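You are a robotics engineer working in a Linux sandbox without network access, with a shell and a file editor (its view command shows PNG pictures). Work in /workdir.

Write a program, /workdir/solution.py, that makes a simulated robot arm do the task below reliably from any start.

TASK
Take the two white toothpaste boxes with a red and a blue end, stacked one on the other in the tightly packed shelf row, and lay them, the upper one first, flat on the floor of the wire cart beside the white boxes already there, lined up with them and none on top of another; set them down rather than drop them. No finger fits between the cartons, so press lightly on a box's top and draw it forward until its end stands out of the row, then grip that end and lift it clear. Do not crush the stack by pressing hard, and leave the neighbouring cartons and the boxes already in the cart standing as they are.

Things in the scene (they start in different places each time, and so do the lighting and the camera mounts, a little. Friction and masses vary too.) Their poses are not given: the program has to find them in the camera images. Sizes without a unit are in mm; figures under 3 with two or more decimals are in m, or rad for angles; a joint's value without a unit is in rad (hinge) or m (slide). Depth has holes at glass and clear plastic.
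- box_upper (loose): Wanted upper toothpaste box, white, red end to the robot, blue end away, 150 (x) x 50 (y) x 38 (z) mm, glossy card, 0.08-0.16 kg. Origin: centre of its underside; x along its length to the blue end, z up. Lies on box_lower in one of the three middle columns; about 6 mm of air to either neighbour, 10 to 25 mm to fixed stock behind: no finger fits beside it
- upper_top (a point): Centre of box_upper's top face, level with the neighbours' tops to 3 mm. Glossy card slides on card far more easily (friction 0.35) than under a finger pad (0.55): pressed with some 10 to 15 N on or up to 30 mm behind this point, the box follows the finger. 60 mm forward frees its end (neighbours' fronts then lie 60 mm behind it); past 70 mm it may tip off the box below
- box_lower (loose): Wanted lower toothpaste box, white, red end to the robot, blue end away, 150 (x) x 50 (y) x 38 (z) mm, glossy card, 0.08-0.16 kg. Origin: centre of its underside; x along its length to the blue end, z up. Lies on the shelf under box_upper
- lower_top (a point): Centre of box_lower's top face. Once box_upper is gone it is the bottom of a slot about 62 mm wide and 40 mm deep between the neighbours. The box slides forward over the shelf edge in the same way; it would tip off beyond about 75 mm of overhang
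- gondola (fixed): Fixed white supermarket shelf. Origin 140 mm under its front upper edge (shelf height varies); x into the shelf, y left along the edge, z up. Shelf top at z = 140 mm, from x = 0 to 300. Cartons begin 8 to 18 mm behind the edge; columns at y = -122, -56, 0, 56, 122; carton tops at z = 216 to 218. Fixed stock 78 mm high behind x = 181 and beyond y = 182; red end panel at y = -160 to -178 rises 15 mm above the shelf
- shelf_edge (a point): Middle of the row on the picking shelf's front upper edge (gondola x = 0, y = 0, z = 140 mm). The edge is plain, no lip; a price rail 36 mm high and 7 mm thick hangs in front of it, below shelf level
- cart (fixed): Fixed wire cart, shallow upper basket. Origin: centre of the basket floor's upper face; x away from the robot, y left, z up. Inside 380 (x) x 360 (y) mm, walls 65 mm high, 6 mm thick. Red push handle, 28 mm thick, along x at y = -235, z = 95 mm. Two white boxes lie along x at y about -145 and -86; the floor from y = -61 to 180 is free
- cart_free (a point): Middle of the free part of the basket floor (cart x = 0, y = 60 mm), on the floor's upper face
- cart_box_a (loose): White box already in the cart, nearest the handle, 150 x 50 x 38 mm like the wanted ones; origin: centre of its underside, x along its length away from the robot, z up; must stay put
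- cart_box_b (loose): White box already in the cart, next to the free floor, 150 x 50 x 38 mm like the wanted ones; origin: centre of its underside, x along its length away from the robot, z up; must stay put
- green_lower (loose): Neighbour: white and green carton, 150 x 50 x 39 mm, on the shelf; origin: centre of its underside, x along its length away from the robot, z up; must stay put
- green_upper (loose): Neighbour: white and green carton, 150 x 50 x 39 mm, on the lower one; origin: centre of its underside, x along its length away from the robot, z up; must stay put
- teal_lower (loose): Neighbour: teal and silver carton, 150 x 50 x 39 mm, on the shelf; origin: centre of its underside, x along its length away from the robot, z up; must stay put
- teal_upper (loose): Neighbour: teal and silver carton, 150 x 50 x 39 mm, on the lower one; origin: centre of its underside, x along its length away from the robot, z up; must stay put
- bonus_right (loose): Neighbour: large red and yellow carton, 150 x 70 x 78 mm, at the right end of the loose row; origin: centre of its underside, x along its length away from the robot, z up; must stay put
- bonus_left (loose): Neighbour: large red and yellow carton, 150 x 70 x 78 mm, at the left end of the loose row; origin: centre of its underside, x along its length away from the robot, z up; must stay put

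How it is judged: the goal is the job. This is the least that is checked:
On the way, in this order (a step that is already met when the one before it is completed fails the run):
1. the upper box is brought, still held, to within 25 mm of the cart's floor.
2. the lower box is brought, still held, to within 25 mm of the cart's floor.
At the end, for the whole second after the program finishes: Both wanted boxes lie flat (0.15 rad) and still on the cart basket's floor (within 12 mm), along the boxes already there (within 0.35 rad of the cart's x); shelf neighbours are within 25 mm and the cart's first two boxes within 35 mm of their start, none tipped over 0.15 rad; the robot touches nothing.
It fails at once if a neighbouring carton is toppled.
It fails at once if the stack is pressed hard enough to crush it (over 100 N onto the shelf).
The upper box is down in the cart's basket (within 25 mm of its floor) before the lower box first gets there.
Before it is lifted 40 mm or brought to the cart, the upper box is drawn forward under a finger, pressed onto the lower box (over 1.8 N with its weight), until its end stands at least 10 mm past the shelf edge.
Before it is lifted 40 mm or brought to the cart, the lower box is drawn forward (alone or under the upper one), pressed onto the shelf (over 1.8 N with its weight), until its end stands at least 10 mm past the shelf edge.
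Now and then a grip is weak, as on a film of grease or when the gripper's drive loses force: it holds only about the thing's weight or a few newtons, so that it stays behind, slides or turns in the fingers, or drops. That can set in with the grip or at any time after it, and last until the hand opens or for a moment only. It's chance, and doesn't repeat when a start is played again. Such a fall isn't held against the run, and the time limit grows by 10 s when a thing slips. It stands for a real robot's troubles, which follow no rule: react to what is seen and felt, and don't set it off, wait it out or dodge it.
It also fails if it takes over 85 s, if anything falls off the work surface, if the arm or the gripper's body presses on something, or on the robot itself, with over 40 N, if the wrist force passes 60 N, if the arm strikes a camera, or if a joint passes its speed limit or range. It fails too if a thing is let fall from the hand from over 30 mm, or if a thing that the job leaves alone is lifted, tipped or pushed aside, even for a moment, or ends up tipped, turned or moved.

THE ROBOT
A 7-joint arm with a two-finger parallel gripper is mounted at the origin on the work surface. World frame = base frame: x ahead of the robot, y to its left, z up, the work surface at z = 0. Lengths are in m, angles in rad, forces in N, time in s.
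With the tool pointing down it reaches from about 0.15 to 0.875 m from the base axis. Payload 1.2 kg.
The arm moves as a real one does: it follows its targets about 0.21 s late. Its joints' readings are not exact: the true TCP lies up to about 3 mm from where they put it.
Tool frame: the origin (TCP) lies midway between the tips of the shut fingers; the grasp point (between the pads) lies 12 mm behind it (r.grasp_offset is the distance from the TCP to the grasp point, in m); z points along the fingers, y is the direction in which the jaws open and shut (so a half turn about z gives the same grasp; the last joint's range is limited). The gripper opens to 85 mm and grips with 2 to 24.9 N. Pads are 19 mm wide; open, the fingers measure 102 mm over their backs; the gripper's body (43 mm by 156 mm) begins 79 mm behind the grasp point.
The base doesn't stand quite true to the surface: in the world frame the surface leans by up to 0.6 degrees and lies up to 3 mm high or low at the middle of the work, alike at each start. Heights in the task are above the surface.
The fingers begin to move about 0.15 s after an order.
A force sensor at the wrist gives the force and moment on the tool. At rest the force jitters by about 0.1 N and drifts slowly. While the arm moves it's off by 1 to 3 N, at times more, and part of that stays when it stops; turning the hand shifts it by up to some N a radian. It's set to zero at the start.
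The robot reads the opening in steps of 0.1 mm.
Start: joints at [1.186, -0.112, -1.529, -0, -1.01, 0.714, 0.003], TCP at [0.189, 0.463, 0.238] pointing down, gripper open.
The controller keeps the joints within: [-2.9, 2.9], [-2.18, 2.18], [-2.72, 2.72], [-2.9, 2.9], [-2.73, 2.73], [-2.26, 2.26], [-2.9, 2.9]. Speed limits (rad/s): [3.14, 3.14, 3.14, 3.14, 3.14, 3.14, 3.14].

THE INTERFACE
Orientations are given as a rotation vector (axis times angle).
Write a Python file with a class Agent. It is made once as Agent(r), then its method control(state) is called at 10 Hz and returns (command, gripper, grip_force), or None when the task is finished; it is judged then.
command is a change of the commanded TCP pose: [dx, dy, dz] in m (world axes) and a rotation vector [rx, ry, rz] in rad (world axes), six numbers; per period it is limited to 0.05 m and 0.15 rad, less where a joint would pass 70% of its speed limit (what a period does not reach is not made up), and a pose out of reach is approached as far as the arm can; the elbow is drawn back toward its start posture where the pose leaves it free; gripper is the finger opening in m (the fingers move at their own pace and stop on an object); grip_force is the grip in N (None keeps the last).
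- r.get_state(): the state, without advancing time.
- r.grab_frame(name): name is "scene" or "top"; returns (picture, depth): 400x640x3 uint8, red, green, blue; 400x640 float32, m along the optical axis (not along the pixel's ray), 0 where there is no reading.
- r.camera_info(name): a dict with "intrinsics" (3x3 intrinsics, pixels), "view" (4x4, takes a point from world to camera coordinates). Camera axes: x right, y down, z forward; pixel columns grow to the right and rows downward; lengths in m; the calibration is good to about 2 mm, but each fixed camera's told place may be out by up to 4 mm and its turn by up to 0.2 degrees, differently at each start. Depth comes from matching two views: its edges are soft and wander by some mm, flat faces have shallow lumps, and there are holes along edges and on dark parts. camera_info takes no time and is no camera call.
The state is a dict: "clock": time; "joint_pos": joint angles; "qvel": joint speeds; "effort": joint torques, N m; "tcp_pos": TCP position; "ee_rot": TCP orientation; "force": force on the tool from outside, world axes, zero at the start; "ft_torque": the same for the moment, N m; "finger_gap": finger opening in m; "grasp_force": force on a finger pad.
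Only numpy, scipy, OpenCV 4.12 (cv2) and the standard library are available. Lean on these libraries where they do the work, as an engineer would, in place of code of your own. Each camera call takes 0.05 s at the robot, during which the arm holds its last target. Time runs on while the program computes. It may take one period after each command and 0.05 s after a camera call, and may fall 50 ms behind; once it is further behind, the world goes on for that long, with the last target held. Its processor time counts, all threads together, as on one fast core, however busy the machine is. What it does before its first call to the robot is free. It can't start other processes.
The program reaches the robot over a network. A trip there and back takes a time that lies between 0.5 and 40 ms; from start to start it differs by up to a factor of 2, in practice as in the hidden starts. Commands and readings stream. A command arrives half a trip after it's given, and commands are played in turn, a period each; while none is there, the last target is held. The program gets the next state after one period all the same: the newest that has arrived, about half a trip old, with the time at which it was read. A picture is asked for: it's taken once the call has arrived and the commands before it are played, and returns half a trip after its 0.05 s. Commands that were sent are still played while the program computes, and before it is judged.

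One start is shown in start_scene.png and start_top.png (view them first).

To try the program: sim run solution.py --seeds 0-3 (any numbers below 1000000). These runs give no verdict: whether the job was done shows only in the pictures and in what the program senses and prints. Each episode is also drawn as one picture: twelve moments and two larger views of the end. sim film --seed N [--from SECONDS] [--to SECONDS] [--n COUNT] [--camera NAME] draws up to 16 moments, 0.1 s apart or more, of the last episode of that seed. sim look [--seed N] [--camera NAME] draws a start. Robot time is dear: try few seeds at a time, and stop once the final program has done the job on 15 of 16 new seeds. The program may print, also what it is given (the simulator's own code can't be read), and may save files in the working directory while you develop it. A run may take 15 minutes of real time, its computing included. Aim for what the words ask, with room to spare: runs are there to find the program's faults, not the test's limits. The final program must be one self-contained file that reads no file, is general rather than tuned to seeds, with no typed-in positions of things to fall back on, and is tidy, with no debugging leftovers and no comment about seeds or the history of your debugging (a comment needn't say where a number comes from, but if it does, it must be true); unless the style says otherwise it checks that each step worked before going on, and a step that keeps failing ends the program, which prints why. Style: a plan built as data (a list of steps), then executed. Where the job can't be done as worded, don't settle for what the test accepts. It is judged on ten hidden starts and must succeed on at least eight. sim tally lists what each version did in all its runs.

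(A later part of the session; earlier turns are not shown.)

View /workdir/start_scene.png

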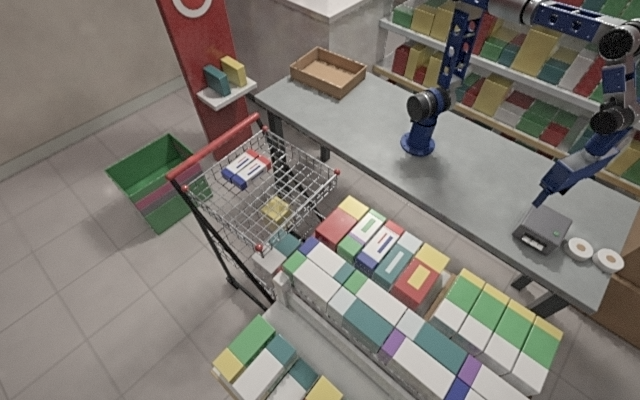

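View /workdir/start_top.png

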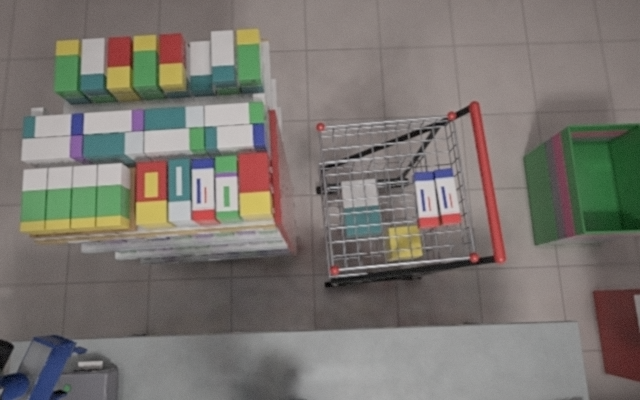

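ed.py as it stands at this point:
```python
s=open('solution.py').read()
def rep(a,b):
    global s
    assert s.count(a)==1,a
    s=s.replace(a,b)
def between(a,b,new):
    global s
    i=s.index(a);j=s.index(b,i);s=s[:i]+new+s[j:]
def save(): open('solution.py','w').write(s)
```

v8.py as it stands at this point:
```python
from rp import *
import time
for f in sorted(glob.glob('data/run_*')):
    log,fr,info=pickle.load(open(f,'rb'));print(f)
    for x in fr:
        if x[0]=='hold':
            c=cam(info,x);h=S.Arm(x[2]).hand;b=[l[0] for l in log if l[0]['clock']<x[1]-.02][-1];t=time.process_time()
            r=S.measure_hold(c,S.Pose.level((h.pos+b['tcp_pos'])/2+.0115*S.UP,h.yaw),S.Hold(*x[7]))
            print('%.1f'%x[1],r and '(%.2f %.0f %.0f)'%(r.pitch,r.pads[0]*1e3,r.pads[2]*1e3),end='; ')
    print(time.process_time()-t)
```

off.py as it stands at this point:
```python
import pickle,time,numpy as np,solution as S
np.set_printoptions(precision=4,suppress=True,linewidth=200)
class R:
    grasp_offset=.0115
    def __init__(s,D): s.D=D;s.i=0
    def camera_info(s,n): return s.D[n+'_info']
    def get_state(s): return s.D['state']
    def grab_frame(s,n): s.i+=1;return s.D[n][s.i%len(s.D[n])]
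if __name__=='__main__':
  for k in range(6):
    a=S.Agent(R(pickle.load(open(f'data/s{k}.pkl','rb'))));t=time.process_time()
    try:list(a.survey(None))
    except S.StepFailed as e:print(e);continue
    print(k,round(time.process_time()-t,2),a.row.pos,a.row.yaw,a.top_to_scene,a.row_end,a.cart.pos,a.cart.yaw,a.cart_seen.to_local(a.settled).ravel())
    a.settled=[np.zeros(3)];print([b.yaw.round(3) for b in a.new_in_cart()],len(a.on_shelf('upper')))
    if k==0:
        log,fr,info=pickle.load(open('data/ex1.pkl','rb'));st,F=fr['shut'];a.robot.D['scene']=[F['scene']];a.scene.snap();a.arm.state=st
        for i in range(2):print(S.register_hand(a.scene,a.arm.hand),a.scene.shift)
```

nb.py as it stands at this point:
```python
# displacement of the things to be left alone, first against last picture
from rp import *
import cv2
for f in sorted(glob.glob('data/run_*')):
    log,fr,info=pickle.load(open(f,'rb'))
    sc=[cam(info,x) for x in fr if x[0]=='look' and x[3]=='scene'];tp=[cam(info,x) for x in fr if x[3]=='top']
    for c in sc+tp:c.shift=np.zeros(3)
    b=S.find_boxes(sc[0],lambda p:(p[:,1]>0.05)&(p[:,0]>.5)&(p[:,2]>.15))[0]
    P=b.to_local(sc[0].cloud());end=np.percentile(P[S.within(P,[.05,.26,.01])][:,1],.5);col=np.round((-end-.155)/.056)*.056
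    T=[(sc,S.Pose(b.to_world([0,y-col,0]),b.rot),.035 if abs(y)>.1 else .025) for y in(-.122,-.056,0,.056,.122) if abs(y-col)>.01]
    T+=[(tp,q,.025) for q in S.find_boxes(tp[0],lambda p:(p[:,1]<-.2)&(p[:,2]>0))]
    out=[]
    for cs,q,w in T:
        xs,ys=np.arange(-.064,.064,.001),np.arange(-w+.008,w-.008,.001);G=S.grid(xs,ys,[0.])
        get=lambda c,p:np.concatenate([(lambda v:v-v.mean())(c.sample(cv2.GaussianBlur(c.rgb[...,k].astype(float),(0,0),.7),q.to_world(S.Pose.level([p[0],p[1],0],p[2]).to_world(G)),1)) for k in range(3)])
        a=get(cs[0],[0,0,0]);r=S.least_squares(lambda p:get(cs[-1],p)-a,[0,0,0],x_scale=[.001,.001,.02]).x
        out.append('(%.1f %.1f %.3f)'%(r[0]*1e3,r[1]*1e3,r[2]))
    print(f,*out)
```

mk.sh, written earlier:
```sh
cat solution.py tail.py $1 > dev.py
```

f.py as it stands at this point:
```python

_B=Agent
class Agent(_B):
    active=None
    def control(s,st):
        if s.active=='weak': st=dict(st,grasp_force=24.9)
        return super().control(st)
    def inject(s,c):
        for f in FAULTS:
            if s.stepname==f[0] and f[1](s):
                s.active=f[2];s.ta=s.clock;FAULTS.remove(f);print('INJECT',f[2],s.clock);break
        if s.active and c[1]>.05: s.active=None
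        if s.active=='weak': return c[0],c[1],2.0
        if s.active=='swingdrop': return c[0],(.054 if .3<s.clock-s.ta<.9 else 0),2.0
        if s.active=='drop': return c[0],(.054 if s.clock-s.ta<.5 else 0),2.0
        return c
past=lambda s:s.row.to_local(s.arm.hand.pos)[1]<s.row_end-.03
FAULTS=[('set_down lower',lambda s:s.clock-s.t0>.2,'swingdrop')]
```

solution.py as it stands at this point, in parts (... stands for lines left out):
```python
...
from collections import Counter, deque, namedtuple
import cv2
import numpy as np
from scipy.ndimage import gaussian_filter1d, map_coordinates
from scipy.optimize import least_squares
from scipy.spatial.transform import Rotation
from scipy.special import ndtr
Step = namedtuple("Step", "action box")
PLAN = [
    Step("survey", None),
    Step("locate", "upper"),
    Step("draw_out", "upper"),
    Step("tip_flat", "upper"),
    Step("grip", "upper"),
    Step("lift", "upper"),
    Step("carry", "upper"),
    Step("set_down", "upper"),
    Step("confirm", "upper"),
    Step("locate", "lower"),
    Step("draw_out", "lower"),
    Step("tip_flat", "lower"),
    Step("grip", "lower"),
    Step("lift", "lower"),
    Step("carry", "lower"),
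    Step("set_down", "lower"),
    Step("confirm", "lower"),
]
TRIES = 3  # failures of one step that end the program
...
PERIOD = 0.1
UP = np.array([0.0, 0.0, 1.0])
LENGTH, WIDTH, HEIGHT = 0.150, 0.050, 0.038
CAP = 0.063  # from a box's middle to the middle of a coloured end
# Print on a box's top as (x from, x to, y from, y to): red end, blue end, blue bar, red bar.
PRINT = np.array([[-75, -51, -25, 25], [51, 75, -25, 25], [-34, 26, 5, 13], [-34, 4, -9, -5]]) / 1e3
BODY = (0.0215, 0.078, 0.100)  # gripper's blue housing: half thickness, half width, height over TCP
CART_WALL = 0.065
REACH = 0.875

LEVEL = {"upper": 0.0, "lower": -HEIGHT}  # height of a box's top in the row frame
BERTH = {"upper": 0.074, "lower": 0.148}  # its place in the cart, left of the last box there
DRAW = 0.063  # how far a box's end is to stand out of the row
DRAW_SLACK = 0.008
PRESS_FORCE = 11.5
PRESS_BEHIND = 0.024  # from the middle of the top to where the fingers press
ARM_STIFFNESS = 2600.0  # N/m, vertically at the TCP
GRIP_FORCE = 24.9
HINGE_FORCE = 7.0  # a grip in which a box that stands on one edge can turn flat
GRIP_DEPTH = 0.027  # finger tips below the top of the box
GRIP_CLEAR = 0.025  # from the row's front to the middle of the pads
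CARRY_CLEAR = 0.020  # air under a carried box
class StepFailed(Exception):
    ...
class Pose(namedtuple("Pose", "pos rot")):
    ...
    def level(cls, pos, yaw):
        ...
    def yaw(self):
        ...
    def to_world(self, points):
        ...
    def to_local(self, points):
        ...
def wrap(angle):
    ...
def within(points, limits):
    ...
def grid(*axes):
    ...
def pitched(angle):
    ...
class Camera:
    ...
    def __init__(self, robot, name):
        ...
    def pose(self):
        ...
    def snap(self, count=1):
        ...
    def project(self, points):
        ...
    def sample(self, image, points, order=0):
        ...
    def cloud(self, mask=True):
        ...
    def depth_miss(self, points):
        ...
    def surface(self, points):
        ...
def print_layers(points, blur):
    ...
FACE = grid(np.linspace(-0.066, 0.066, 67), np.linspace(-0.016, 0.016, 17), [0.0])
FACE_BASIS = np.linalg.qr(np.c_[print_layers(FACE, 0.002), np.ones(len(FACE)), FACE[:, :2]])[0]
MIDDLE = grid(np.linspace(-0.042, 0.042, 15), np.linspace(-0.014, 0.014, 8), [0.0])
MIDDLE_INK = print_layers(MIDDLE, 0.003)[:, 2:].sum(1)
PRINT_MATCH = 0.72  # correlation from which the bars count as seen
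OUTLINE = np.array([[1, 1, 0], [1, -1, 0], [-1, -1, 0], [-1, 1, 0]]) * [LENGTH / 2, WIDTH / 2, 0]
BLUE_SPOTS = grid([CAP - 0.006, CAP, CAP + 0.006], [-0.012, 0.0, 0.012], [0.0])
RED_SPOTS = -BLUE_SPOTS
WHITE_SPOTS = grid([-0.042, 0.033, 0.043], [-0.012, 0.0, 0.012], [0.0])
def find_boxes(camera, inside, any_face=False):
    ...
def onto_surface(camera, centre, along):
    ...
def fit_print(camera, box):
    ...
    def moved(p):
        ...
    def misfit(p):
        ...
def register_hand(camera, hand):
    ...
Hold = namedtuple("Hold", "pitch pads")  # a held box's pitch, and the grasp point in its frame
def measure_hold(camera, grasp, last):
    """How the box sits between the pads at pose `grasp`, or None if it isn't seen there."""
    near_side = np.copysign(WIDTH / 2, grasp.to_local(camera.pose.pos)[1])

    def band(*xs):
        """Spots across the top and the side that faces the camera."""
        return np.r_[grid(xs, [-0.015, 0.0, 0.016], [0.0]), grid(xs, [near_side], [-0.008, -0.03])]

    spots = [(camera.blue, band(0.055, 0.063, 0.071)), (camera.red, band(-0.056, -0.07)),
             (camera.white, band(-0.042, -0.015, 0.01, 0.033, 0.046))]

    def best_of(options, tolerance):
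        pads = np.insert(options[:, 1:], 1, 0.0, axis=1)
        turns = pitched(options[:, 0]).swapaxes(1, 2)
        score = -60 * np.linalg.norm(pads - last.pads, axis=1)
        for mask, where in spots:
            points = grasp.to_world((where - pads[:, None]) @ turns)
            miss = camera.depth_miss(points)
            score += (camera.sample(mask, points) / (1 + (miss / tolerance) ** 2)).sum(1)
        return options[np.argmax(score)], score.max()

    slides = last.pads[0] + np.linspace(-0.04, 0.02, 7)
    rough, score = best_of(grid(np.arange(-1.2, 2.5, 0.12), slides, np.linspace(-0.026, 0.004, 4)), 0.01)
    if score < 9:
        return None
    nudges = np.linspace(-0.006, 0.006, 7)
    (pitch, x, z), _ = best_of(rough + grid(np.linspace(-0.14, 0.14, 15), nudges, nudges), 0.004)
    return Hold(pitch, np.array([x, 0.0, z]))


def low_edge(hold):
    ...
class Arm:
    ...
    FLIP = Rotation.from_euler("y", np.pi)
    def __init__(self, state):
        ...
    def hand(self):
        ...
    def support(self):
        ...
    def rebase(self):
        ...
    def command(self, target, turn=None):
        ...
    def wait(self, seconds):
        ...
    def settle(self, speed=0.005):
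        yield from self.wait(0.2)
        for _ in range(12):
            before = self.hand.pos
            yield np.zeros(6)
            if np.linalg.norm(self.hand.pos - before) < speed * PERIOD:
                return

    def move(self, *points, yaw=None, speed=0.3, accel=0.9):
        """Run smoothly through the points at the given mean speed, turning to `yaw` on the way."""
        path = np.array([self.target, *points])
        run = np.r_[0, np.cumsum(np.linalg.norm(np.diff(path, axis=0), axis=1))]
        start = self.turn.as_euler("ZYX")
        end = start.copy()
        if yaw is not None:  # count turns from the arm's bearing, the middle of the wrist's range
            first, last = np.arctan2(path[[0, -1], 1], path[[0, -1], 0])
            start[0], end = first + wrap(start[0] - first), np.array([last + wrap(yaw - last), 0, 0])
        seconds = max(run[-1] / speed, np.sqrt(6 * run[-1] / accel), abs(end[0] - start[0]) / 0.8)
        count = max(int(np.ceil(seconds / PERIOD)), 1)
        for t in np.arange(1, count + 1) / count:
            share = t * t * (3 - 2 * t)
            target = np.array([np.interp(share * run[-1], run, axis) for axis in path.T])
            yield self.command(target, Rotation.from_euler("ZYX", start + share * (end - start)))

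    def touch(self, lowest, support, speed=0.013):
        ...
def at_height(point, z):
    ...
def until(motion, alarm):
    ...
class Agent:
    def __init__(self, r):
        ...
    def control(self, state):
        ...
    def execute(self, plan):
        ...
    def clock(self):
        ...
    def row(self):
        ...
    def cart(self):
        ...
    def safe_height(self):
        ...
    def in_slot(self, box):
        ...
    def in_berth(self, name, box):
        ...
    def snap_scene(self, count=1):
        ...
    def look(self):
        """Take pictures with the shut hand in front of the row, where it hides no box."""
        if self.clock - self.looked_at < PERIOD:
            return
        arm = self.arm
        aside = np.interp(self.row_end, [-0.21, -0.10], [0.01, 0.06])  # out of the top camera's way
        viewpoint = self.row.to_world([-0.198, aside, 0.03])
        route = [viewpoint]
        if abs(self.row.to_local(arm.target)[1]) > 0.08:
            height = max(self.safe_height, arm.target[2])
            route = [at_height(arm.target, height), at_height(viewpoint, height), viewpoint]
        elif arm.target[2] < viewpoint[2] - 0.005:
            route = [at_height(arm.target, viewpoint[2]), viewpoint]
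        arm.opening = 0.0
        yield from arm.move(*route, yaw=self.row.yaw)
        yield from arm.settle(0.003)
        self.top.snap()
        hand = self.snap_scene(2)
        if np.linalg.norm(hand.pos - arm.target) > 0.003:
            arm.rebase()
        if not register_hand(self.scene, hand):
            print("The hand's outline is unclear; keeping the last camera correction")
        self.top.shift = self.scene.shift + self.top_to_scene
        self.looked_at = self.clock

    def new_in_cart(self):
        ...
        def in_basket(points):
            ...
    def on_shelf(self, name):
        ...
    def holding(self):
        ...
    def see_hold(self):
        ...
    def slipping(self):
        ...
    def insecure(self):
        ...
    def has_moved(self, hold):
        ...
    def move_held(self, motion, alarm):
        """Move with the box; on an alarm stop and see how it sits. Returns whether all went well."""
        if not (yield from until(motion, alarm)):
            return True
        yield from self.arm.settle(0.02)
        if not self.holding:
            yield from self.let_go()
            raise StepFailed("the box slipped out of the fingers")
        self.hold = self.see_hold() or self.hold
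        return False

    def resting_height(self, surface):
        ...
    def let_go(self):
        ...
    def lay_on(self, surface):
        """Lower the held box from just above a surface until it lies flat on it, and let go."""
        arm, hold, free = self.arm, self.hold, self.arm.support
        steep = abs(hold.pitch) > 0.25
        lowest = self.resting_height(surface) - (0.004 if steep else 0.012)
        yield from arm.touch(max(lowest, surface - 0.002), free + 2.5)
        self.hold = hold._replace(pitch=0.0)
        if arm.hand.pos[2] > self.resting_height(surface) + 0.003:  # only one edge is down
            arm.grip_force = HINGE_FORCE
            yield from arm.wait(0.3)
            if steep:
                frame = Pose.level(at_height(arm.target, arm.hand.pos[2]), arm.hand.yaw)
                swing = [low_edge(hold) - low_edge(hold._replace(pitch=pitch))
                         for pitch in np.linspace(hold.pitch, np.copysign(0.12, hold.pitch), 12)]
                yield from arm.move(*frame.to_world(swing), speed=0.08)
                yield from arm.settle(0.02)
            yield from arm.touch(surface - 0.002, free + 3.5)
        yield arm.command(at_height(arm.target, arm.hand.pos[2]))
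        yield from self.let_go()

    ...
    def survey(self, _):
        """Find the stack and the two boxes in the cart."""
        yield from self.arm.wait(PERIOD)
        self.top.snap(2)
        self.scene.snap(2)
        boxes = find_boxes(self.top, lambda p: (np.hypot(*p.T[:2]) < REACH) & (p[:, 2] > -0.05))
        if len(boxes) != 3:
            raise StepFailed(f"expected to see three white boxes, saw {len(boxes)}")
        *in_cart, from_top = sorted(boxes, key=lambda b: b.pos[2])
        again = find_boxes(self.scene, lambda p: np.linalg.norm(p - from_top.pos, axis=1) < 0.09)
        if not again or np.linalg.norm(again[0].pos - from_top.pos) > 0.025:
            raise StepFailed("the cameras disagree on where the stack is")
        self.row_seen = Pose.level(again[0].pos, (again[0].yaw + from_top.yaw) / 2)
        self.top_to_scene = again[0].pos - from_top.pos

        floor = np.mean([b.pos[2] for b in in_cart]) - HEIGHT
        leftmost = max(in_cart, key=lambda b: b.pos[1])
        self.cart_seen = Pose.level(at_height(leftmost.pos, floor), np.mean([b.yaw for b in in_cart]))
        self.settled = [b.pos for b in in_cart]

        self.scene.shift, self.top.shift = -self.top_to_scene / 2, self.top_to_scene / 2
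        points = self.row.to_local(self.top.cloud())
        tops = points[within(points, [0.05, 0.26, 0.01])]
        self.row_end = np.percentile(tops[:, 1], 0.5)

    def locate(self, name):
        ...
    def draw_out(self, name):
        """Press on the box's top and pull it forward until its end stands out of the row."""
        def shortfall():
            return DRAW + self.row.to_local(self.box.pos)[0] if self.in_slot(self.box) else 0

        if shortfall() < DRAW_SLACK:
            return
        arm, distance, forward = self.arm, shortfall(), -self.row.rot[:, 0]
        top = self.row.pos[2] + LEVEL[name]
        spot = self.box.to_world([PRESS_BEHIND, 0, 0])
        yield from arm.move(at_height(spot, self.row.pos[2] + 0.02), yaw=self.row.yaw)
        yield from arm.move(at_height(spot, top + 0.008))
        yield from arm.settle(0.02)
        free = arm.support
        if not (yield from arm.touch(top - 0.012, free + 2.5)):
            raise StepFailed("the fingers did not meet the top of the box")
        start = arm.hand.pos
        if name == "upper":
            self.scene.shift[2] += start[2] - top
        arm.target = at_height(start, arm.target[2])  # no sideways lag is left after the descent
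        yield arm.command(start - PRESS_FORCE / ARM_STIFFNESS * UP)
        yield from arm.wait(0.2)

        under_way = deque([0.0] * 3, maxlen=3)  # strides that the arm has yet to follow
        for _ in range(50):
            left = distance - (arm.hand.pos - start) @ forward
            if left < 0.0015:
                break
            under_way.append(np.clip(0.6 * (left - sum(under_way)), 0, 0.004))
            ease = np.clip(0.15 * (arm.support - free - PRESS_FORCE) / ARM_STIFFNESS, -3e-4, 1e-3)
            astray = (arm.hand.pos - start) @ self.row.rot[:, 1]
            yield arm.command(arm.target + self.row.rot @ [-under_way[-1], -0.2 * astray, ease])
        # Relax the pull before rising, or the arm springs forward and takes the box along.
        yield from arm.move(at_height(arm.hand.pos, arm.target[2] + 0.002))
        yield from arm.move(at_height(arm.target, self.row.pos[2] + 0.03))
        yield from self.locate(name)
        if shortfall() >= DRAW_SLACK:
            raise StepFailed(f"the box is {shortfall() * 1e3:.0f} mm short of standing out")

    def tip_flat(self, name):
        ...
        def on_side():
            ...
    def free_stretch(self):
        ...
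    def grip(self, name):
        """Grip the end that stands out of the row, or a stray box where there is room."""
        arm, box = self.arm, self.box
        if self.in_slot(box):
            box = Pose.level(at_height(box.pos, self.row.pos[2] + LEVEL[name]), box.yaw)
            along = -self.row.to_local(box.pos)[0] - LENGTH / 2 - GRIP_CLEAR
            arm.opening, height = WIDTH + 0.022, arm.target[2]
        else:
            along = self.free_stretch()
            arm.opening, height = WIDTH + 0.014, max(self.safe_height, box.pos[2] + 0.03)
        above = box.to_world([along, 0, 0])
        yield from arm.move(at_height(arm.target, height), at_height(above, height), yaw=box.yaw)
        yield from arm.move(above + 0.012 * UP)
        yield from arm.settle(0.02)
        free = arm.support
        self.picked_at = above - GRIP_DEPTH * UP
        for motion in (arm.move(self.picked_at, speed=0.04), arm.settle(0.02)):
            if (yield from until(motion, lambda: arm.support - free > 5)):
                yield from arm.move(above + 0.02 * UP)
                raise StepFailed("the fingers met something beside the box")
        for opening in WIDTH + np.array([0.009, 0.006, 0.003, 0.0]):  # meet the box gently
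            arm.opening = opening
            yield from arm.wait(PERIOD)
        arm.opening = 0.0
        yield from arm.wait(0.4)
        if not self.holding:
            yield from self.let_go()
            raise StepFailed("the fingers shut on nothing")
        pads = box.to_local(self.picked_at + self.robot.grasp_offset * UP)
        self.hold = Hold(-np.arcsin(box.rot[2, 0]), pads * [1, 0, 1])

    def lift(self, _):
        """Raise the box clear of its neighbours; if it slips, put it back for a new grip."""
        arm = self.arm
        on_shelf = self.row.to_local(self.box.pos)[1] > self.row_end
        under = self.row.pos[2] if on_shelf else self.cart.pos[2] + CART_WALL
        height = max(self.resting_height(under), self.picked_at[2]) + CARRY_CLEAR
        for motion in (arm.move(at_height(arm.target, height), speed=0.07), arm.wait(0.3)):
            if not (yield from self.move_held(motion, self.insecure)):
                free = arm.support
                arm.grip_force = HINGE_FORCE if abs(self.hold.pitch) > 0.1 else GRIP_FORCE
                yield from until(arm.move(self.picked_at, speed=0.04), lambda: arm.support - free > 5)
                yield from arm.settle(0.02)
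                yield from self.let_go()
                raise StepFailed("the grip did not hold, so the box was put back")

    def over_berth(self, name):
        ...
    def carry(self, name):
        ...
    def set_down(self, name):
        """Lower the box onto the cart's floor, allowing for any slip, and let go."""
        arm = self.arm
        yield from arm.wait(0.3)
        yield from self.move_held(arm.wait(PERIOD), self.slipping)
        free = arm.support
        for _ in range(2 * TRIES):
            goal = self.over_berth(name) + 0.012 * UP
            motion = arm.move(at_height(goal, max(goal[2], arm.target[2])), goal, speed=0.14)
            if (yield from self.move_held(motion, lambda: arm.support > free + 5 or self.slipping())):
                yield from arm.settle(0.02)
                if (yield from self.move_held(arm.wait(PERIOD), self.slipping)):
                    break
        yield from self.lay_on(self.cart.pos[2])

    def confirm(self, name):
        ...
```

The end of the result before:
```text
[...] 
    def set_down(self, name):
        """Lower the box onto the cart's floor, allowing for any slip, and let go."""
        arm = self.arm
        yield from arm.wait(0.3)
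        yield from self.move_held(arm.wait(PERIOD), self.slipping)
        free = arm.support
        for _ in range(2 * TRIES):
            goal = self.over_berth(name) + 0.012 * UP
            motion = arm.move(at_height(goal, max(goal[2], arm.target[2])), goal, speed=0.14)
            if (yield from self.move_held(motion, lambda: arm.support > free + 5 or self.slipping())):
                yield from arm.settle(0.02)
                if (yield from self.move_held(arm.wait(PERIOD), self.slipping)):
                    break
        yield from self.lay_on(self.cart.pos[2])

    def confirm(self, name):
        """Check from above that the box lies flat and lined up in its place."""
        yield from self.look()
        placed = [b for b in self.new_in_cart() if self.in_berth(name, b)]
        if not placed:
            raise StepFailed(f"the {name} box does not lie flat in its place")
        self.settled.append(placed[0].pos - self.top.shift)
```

```bash
cd /workdir; python3 - <<'E'
from ed import *
between("        route = [viewpoint]\n","        yield from arm.settle(0.003)",'''        near_slot = -0.03 < self.row.to_local(arm.target)[1] < 0.08
        height = max(arm.target[2], viewpoint[2] if near_slot else self.safe_height)
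        arm.opening = 0.0
        yield from arm.move(at_height(arm.target, height), at_height(viewpoint, height), viewpoint,
                            yaw=self.row.yaw)
''')
rep('''    slides = last.pads[0] + np.linspace(-0.04, 0.02, 7)
    rough, score = best_of(grid(np.arange(-1.2, 2.5, 0.12), slides, np.linspace(-0.026, 0.004, 4)), 0.01)''','''    pitches, slides = np.arange(-1.2, 2.5, 0.12), last.pads[0] + np.linspace(-0.04, 0.02, 7)
    rough, score = best_of(grid(pitches, slides, np.linspace(-0.026, 0.004, 4)), 0.01)''')
rep("            start[0], end = first + wrap(start[0] - first), np.array([last + wrap(yaw - last), 0, 0])","            start[0] = first + wrap(start[0] - first)\n            end = np.array([last + wrap(yaw - last), 0, 0])")
rep('''        self.cart_seen = Pose.level(at_height(leftmost.pos, floor), np.mean([b.yaw for b in in_cart]))''','''        yaw = np.mean([b.yaw for b in in_cart])
        self.cart_seen = Pose.level(at_height(leftmost.pos, floor), yaw)''')
rep('Returns whether all went well."""','Returns whether none came."""')
rep('''                yield from until(arm.move(self.picked_at, speed=0.04), lambda: arm.support - free > 5)''','''                back = arm.move(self.picked_at, speed=0.04)
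                yield from until(back, lambda: arm.support - free > 5)''')
rep('''        free = arm.support
        for _ in range(2 * TRIES):''','''        free = arm.support

        def alarm():
            return arm.support - free > 5 or self.slipping()

        for _ in range(2 * TRIES):''')
rep("lambda: arm.support > free + 5 or self.slipping()","alarm")
import ed; ed.s=ed.s.replace("free > 5","free > BUMP_FORCE").replace("+ 2.5)","+ TOUCH_FORCE)").replace("free + 3.5","free + TOUCH_FORCE + 1")
rep("PRESS_FORCE = 11.5\n","TOUCH_FORCE = 2.5  # tells of contact in a slow descent\nBUMP_FORCE = 5.0  # tells of an obstacle in a faster one\nPRESS_FORCE = 11.5\n")
rep("speed=0.3, accel=0.9):","speed=0.3):")
rep("        seconds = max(run[-1] / speed, np.sqrt(6 * run[-1] / accel), abs(end[0] - start[0]) / 0.8)","        seconds = max(run[-1] / speed, np.sqrt(6 * run[-1] / ACCELERATION),\n                      abs(end[0] - start[0]) / TURN_RATE)")
rep("REACH = 0.875\n","REACH = 0.875\nACCELERATION, TURN_RATE = 0.9, 0.8\n")
save()
E
mkdir -p looks; for s in $(seq 100 123); do for c in scene top; do f=$(sim look --seed $s --camera $c | awk '{print $2}'); cp $f looks/${c}_$s.png; done; done
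python3 - <<'E'
import cv2,numpy as np
R=[]
for c,sl in(('scene',np.s_[190:310,320:460]),('top',np.s_[125:245,130:270])):
    T=[]
    for s in range(100,124):
        im=cv2.imread(f'looks/{c}_{s}.png')[sl];b,g,r=cv2.split(im.astype(float));m=im//3
        m[b>1.22*np.maximum(r,g)]=(255,255,0);m[b>1.32*np.maximum(r,g)]=(255,0,0);m[r>1.3*np.maximum(b,g)]=(0,255,255);m[r>1.45*np.maximum(b,g)]=(0,0,255);T.append(np.hstack([im,m]))
    R+=[np.hstack(T[i:i+6]) for i in range(0,24,6)]
cv2.imwrite('a.png',np.vstack(R))
E
```

View /workdir/a.png

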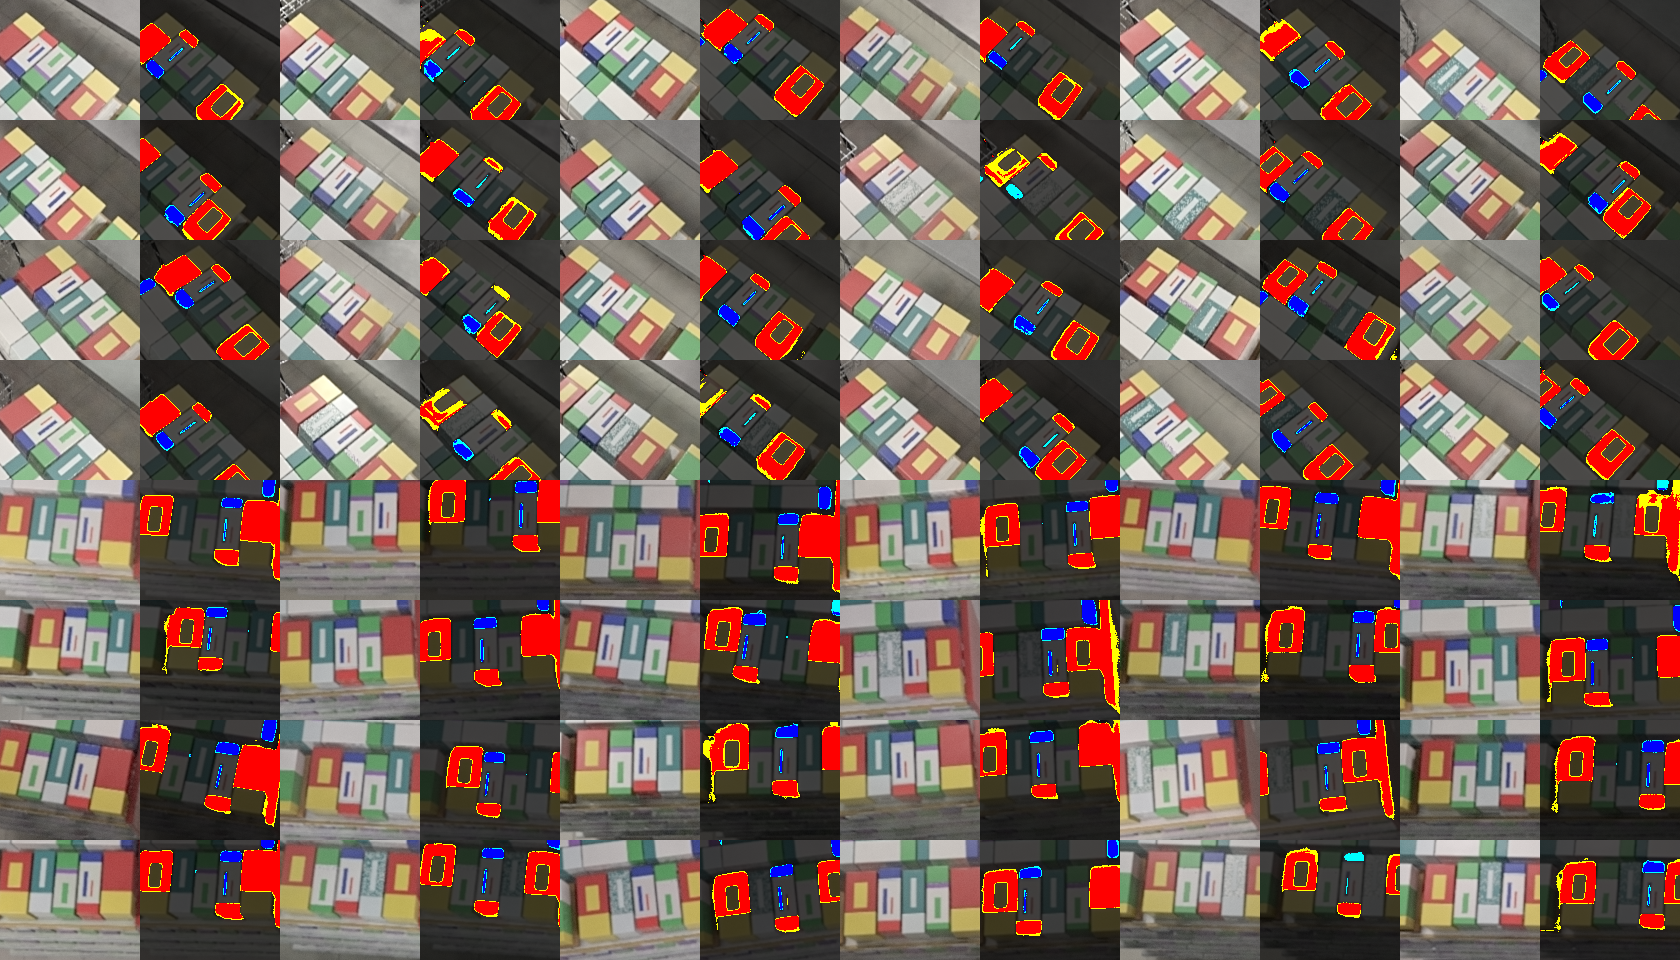

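```bash
cd /workdir; OMP_NUM_THREADS=1 python3 v8.py | head -2; sed -i 's/b > 1.22 \*/b > 1.12 */; s/r > 1.3 \*/r > 1.17 */' solution.py; OMP_NUM_THREADS=1 python3 v8.py | head -2;  OMP_NUM_THREADS=1 python3 off.py | cut -c1-80; rm data/run_*; sh mk.sh; for s in 119 122; do sim run dev.py --seeds $s | uniq | cut -c1-200; done
(cat inj.py; echo "FAULTS=[('set_down lower',lambda s:s.clock-s.t0>.2,'swingdrop')]")>f.py; sh mk.sh f.py; sim run dev.py --seeds 10 | uniq | cut -c1-200;python3 nb.py
```

```text
data/run_184026.pkl
15.2 (-0.02 -38 -16); 15.5 (0.02 -40 -14); 15.9 (-0.02 -42 -12); 16.3 (-0.00 -42 -16); 16.7 (-0.00 -40 -16); 17.1 (-0.00 -38 -16); 17.4 (-0.00 -36 -16); 17.8 (0.02 -38 -18); 18.2 (-0.00 -40 -16); 20.5 (0.02 -42 -18); 20.9 (-0.00 -44 -18); 21.2 (-0.02 -44 -20); 21.6 (0.02 -40 -22); 22.0 (-0.00 -44 -20); 22.7 (-0.02 -44 -16); 42.3 (0.04 -40 -18); 42.6 (-0.00 -40 -14); 43.0 (-0.00 -42 -14); 43.4 (-0.00 -40 -14); 43.8 (0.02 -42 -16); 44.2 (-0.00 -40 -16); 44.5 (-0.00 -42 -16); 44.9 (-0.00 -36 -16); 45.3 (0.14 -40 -14); 45.4 (0.18 -42 -16); 45.8 (0.16 -36 -16); 55.2 (0.02 -2 -18); 55.6 (-0.00 4 -16); 56.0 (0.02 0 -18); 56.3 (0.02 0 -20); 56.7 (-0.02 -2 -16); 58.9 (-0.04 0 -16); 59.3 (-0.02 -2 -18); 59.7 (-0.08 -2 -16); 60.0 (0.14 0 -26); 60.4 (0.12 2 -24); 61.1 (-0.00 -2 -18); 0.008483444000000007
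data/run_184026.pkl
15.2 (0.02 -38 -16); 15.5 (0.02 -40 -14); 15.9 (-0.02 -44 -14); 16.3 (-0.00 -38 -16); 16.7 (-0.00 -40 -16); 17.1 (-0.00 -38 -16); 17.4 (-0.00 -36 -16); 17.8 (0.04 -38 -20); 18.2 (-0.00 -40 -16); 20.5 (0.02 -42 -18); 20.9 (0.02 -40 -20); 21.2 (-0.02 -44 -20); 21.6 (0.02 -40 -22); 22.0 (0.02 -42 -20); 22.7 (0.02 -42 -18); 42.3 (0.04 -40 -18); 42.6 (-0.00 -40 -14); 43.0 (-0.00 -42 -14); 43.4 (-0.02 -40 -12); 43.8 (-0.02 -40 -14); 44.2 (-0.00 -40 -16); 44.5 (-0.00 -42 -16); 44.9 (-0.00 -36 -16); 45.3 (0.14 -40 -14); 45.4 (0.16 -36 -16); 45.8 (0.16 -36 -16); 55.2 (0.02 4 -18); 55.6 (-0.00 4 -16); 56.0 (0.02 0 -18); 56.3 (0.02 0 -20); 56.7 (-0.02 -2 -16); 58.9 (-0.04 0 -16); 59.3 (-0.02 -2 -18); 59.7 (-0.08 -2 -16); 60.0 (0.12 0 -26); 60.4 (0.02 2 -20); 61.1 (-0.02 -2 -16); 0.008649334000000009
0 0.14 [0.6127 0.1321 0.1917] -0.09720871981324004 [-0.0081 -0.0016 -0.0038] -0.
[np.float64(0.046), np.float64(0.026)] 1
True [0.0054 0.0001 0.0019]
True [0.0054 0.0001 0.0019]
1 0.14 [0.6092 0.2708 0.1904] 0.09267389234797538 [ 0.0036 -0.006   0.0022] -0.1
[np.float64(-0.019), np.float64(-0.003)] 1
2 0.14 [0.6002 0.2504 0.2191] -0.08405645395330631 [-0.0058  0.0025 -0.0065] -0.
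[np.float64(-0.125), np.float64(-0.096)] 1
3 0.16 [0.5886 0.1944 0.2212] 0.02186374452611577 [ 0.0009  0.0035 -0.0054] -0.1
[np.float64(-0.09), np.float64(-0.054)] 1
4 0.14 [0.6384 0.2667 0.2256] -0.08783100208281004 [0.0003 0.0029 0.0041] -0.210
[np.float64(-0.103), np.float64(-0.089)] 1
5 0.11 [0.623  0.2423 0.2077] -0.041154522606861206 [ 0.0011 -0.0003  0.005 ] -0
[np.float64(-0.093), np.float64(-0.147)] 1
seed 119: ran (53.13 s, 0.72 s of it while the program computed)
  peaks (forces smoothed over 0.04 s; joint_speed as a share of its limit): {'wrist_N': 12.28, 'joint_speed': 0.27}
  printed:
      0.1 survey None end -0.154 yaw -0.07 y 0.232
      3.4 locate upper shift[3.9 2.2 1.4] t[-0.1 -0.   0.2] -0.001 s[-0.  0. -0.] 0.002
      13.0 locate upper shift[ 2.4  2.  -0.9] t[-61.7   1.2  -0.8] -0.029 s[-62.6   0.7  -0.2] -0.027
      18.5 lift upper (-0.00 -40 -14) (0.04 -36 -16) (0.02 -38 -16) (-0.00 -36 -16)
      22.1 carry upper (0.02 -38 -16) (0.02 -36 -16) (0.04 -36 -16) (-0.00 -38 -16) (-0.00 -38 -16)
      27.5 set_down upper (0.04 -40 -18) (-0.02 -42 -16) (0.02 -36 -18) (0.02 -38 -16) (0.02 -42 -16) (0.02 -36 -16) (-0.00 -36 -14)
      32.0 confirm upper shift[ 2.3  1.9 -0.9] berth[ 2.1  2.9 -0.5] -0.000
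      32.0 locate lower t[-62.9   1.2 -36.4] -0.005 s[-63.7   1.5 -38.9] 0.019
      38.4 lift lower (-0.00 -39 -16) (0.02 -39 -16) (-0.00 -37 -14) (0.02 -41 -16) (-0.02 -39 -14) (0.02 -39 -16)
      41.8 carry lower (-0.00 -39 -16) (0.02 -35 -16) (0.02 -39 -16) (-0.02 -39 -14)
      47.4 set_down lower (-0.00 -33 -16) (-0.06 -37 -14) (0.02 -37 -18) (0.02 -39 -18) (0.04 -39 -20) (0.04 -35 -20) (-0.00 -39 -16)
      51.6 confirm lower shift[ 2.3  1.9 -0.9] berth[ 2.4  2.3 -0.7] -0.022
    51.6 s: both boxes lie in the cart
    data/run_314589.pkl t2s [-0.7 -6.6 -2.7]
seed 119 drawn, picture: /workdir/pics/film_29_119.png
1 run
seed 122: ran (51.33 s, 0.63 s of it while the program computed)
  peaks (forces smoothed over 0.04 s; joint_speed as a share of its limit): {'wrist_N': 12.46, 'joint_speed': 0.28}
  printed:
      0.1 survey None end -0.155 yaw -0.06 y 0.183
      3.4 locate upper shift[-1.5 -1.7  0.4] t[-0.1 -0.1  0.4] -0.004 s[-0.2 -0.1 -0.4] 0.004
      13.0 locate upper shift[-1.6 -1.8  0.2] t[-62.    0.7   0.5] -0.016 s[-62.    0.5   0.2] -0.008
      18.5 lift upper (0.02 -42 -16) (0.02 -40 -16) (-0.00 -40 -14) (-0.00 -36 -16)
      21.7 carry upper (0.04 -40 -16) (-0.04 -40 -12) (-0.02 -36 -14) (-0.00 -38 -14)
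      27.0 set_down upper (-0.02 -40 -12) (0.02 -42 -16) (-0.00 -40 -16) (-0.06 -38 -12) (-0.02 -36 -16) (-0.00 -44 -18) (0.06 -40 -22)
      31.0 confirm upper shift[-1.7 -1.8  0.2] berth[ 2.1  1.7 -2.3] -0.000
      31.0 locate lower t[-62.8   0.8 -37.4] -0.015 s[-62.8   0.5 -37.8] -0.002
      37.5 lift lower (0.02 -39 -18) (0.02 -37 -16) (0.02 -39 -16) (0.02 -37 -16) (-0.00 -39 -14) (0.04 -39 -18)
      40.6 carry lower (-0.02 -39 -14) (-0.00 -37 -14) (-0.00 -37 -16) (-0.00 -37 -16)
      46.0 set_down lower (-0.00 -39 -16) (0.02 -41 -18) (-0.00 -35 -16) (0.02 -41 -20) (0.02 -39 -18) (0.02 -39 -18) (0.04 -41 -18)
      49.9 confirm lower shift[-1.6 -1.8  0.2] berth[ 2.2  2.1 -0.5] -0.019
    49.9 s: both boxes lie in the cart
    data/run_370659.pkl t2s [ 4.8  3.7 -0.9]
seed 122 drawn, picture: /workdir/pics/film_30_122.png
1 run
seed 10: ran (69.34 s, 0.8 s of it while the program computed)
  peaks (forces smoothed over 0.04 s; joint_speed as a share of its limit): {'wrist_N': 12.14, 'joint_speed': 0.39}
  printed:
      0.1 survey None end -0.155 yaw -0.07 y 0.185
      3.3 locate upper shift[ 0.5 -4.   2.5] t[ 0.1  0.2 -1. ] 0.002 s[-0.2 -0.1 -0.1] 0.001
      12.2 locate upper shift[ 2.  -3.6  4.2] t[-61.8   1.2  -0.1] -0.033 s[-62.8   0.8  -0.4] -0.027
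      17.7 lift upper (0.02 -38 -16) (-0.02 -38 -12) (0.02 -40 -16) (0.04 -38 -18)
      21.2 carry upper (-0.00 -40 -16) (0.02 -36 -18) (-0.00 -42 -16) (-0.00 -36 -16) (-0.00 -40 -16)
      26.6 set_down upper (-0.00 -38 -16) (-0.00 -38 -16) (-0.00 -36 -18) (-0.02 -34 -16) (-0.04 -40 -14) (-0.00 -44 -14) (0.04 -36 -18)
      30.4 confirm upper shift[ 2.  -3.6  4.2] berth[-0.1 -0.1 -0.9] -0.003
      30.4 locate lower t[-63.2   1.4 -38.2] -0.016 s[-63.9   1.  -38.5] -0.015
      36.8 lift lower (-0.02 -39 -16) (0.02 -37 -14) (-0.00 -37 -14) (-0.02 -39 -14) (-0.00 -35 -16) (0.04 -39 -18)
      40.1 carry lower (-0.00 -37 -16) (-0.00 -35 -16) (-0.02 -35 -14) (-0.00 -39 -16)
    INJECT swingdrop 40.2667
      43.2 set_down lower (0.96 -41 -18) (1.36 -33 -16) None None
    43.2 s: set_down (lower) failed: the box slipped out of the fingers
      46.7 locate lower shift[ 1.9 -3.6  4.2]
      56.1 lift lower (-0.00 -4 -16) (-0.04 -2 -16) (-0.02 0 -16) (-0.00 0 -16) (0.02 0 -16) (-0.02 2 -18)
      63.8 set_down lower (-0.02 -8 -16) (-0.14 -10 -12) (-0.00 -12 -20) (0.08 -10 -20)
      67.9 confirm lower shift[ 1.9 -3.6  4.2] berth[ 5.   3.2 -1.9] -0.022
    67.9 s: both boxes lie in the cart
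    data/run_861255.pkl t2s [-1.1  3.4 -5.1]
seed 10 drawn, picture: /workdir/pics/film_31_10.png
1 run
data/run_314589.pkl (0.0 -0.0 0.000) (-0.0 -0.0 0.000) (0.7 0.4 0.008) (0.3 -0.6 0.018) (-0.0 -0.0 0.000) (-0.0 0.0 -0.000)
data/run_370659.pkl (-0.0 -0.0 0.000) (-0.0 -0.0 0.000) (-0.1 -0.0 -0.001) (-0.0 0.0 -0.001) (0.0 -0.0 0.001) (0.0 0.0 -0.000)
data/run_861255.pkl (-0.0 -7.3 0.050) (0.2 -1.8 -0.051) (0.2 0.8 -0.030) (-0.0 0.0 -0.001) (0.1 0.0 0.002) (0.2 0.0 0.001)
```

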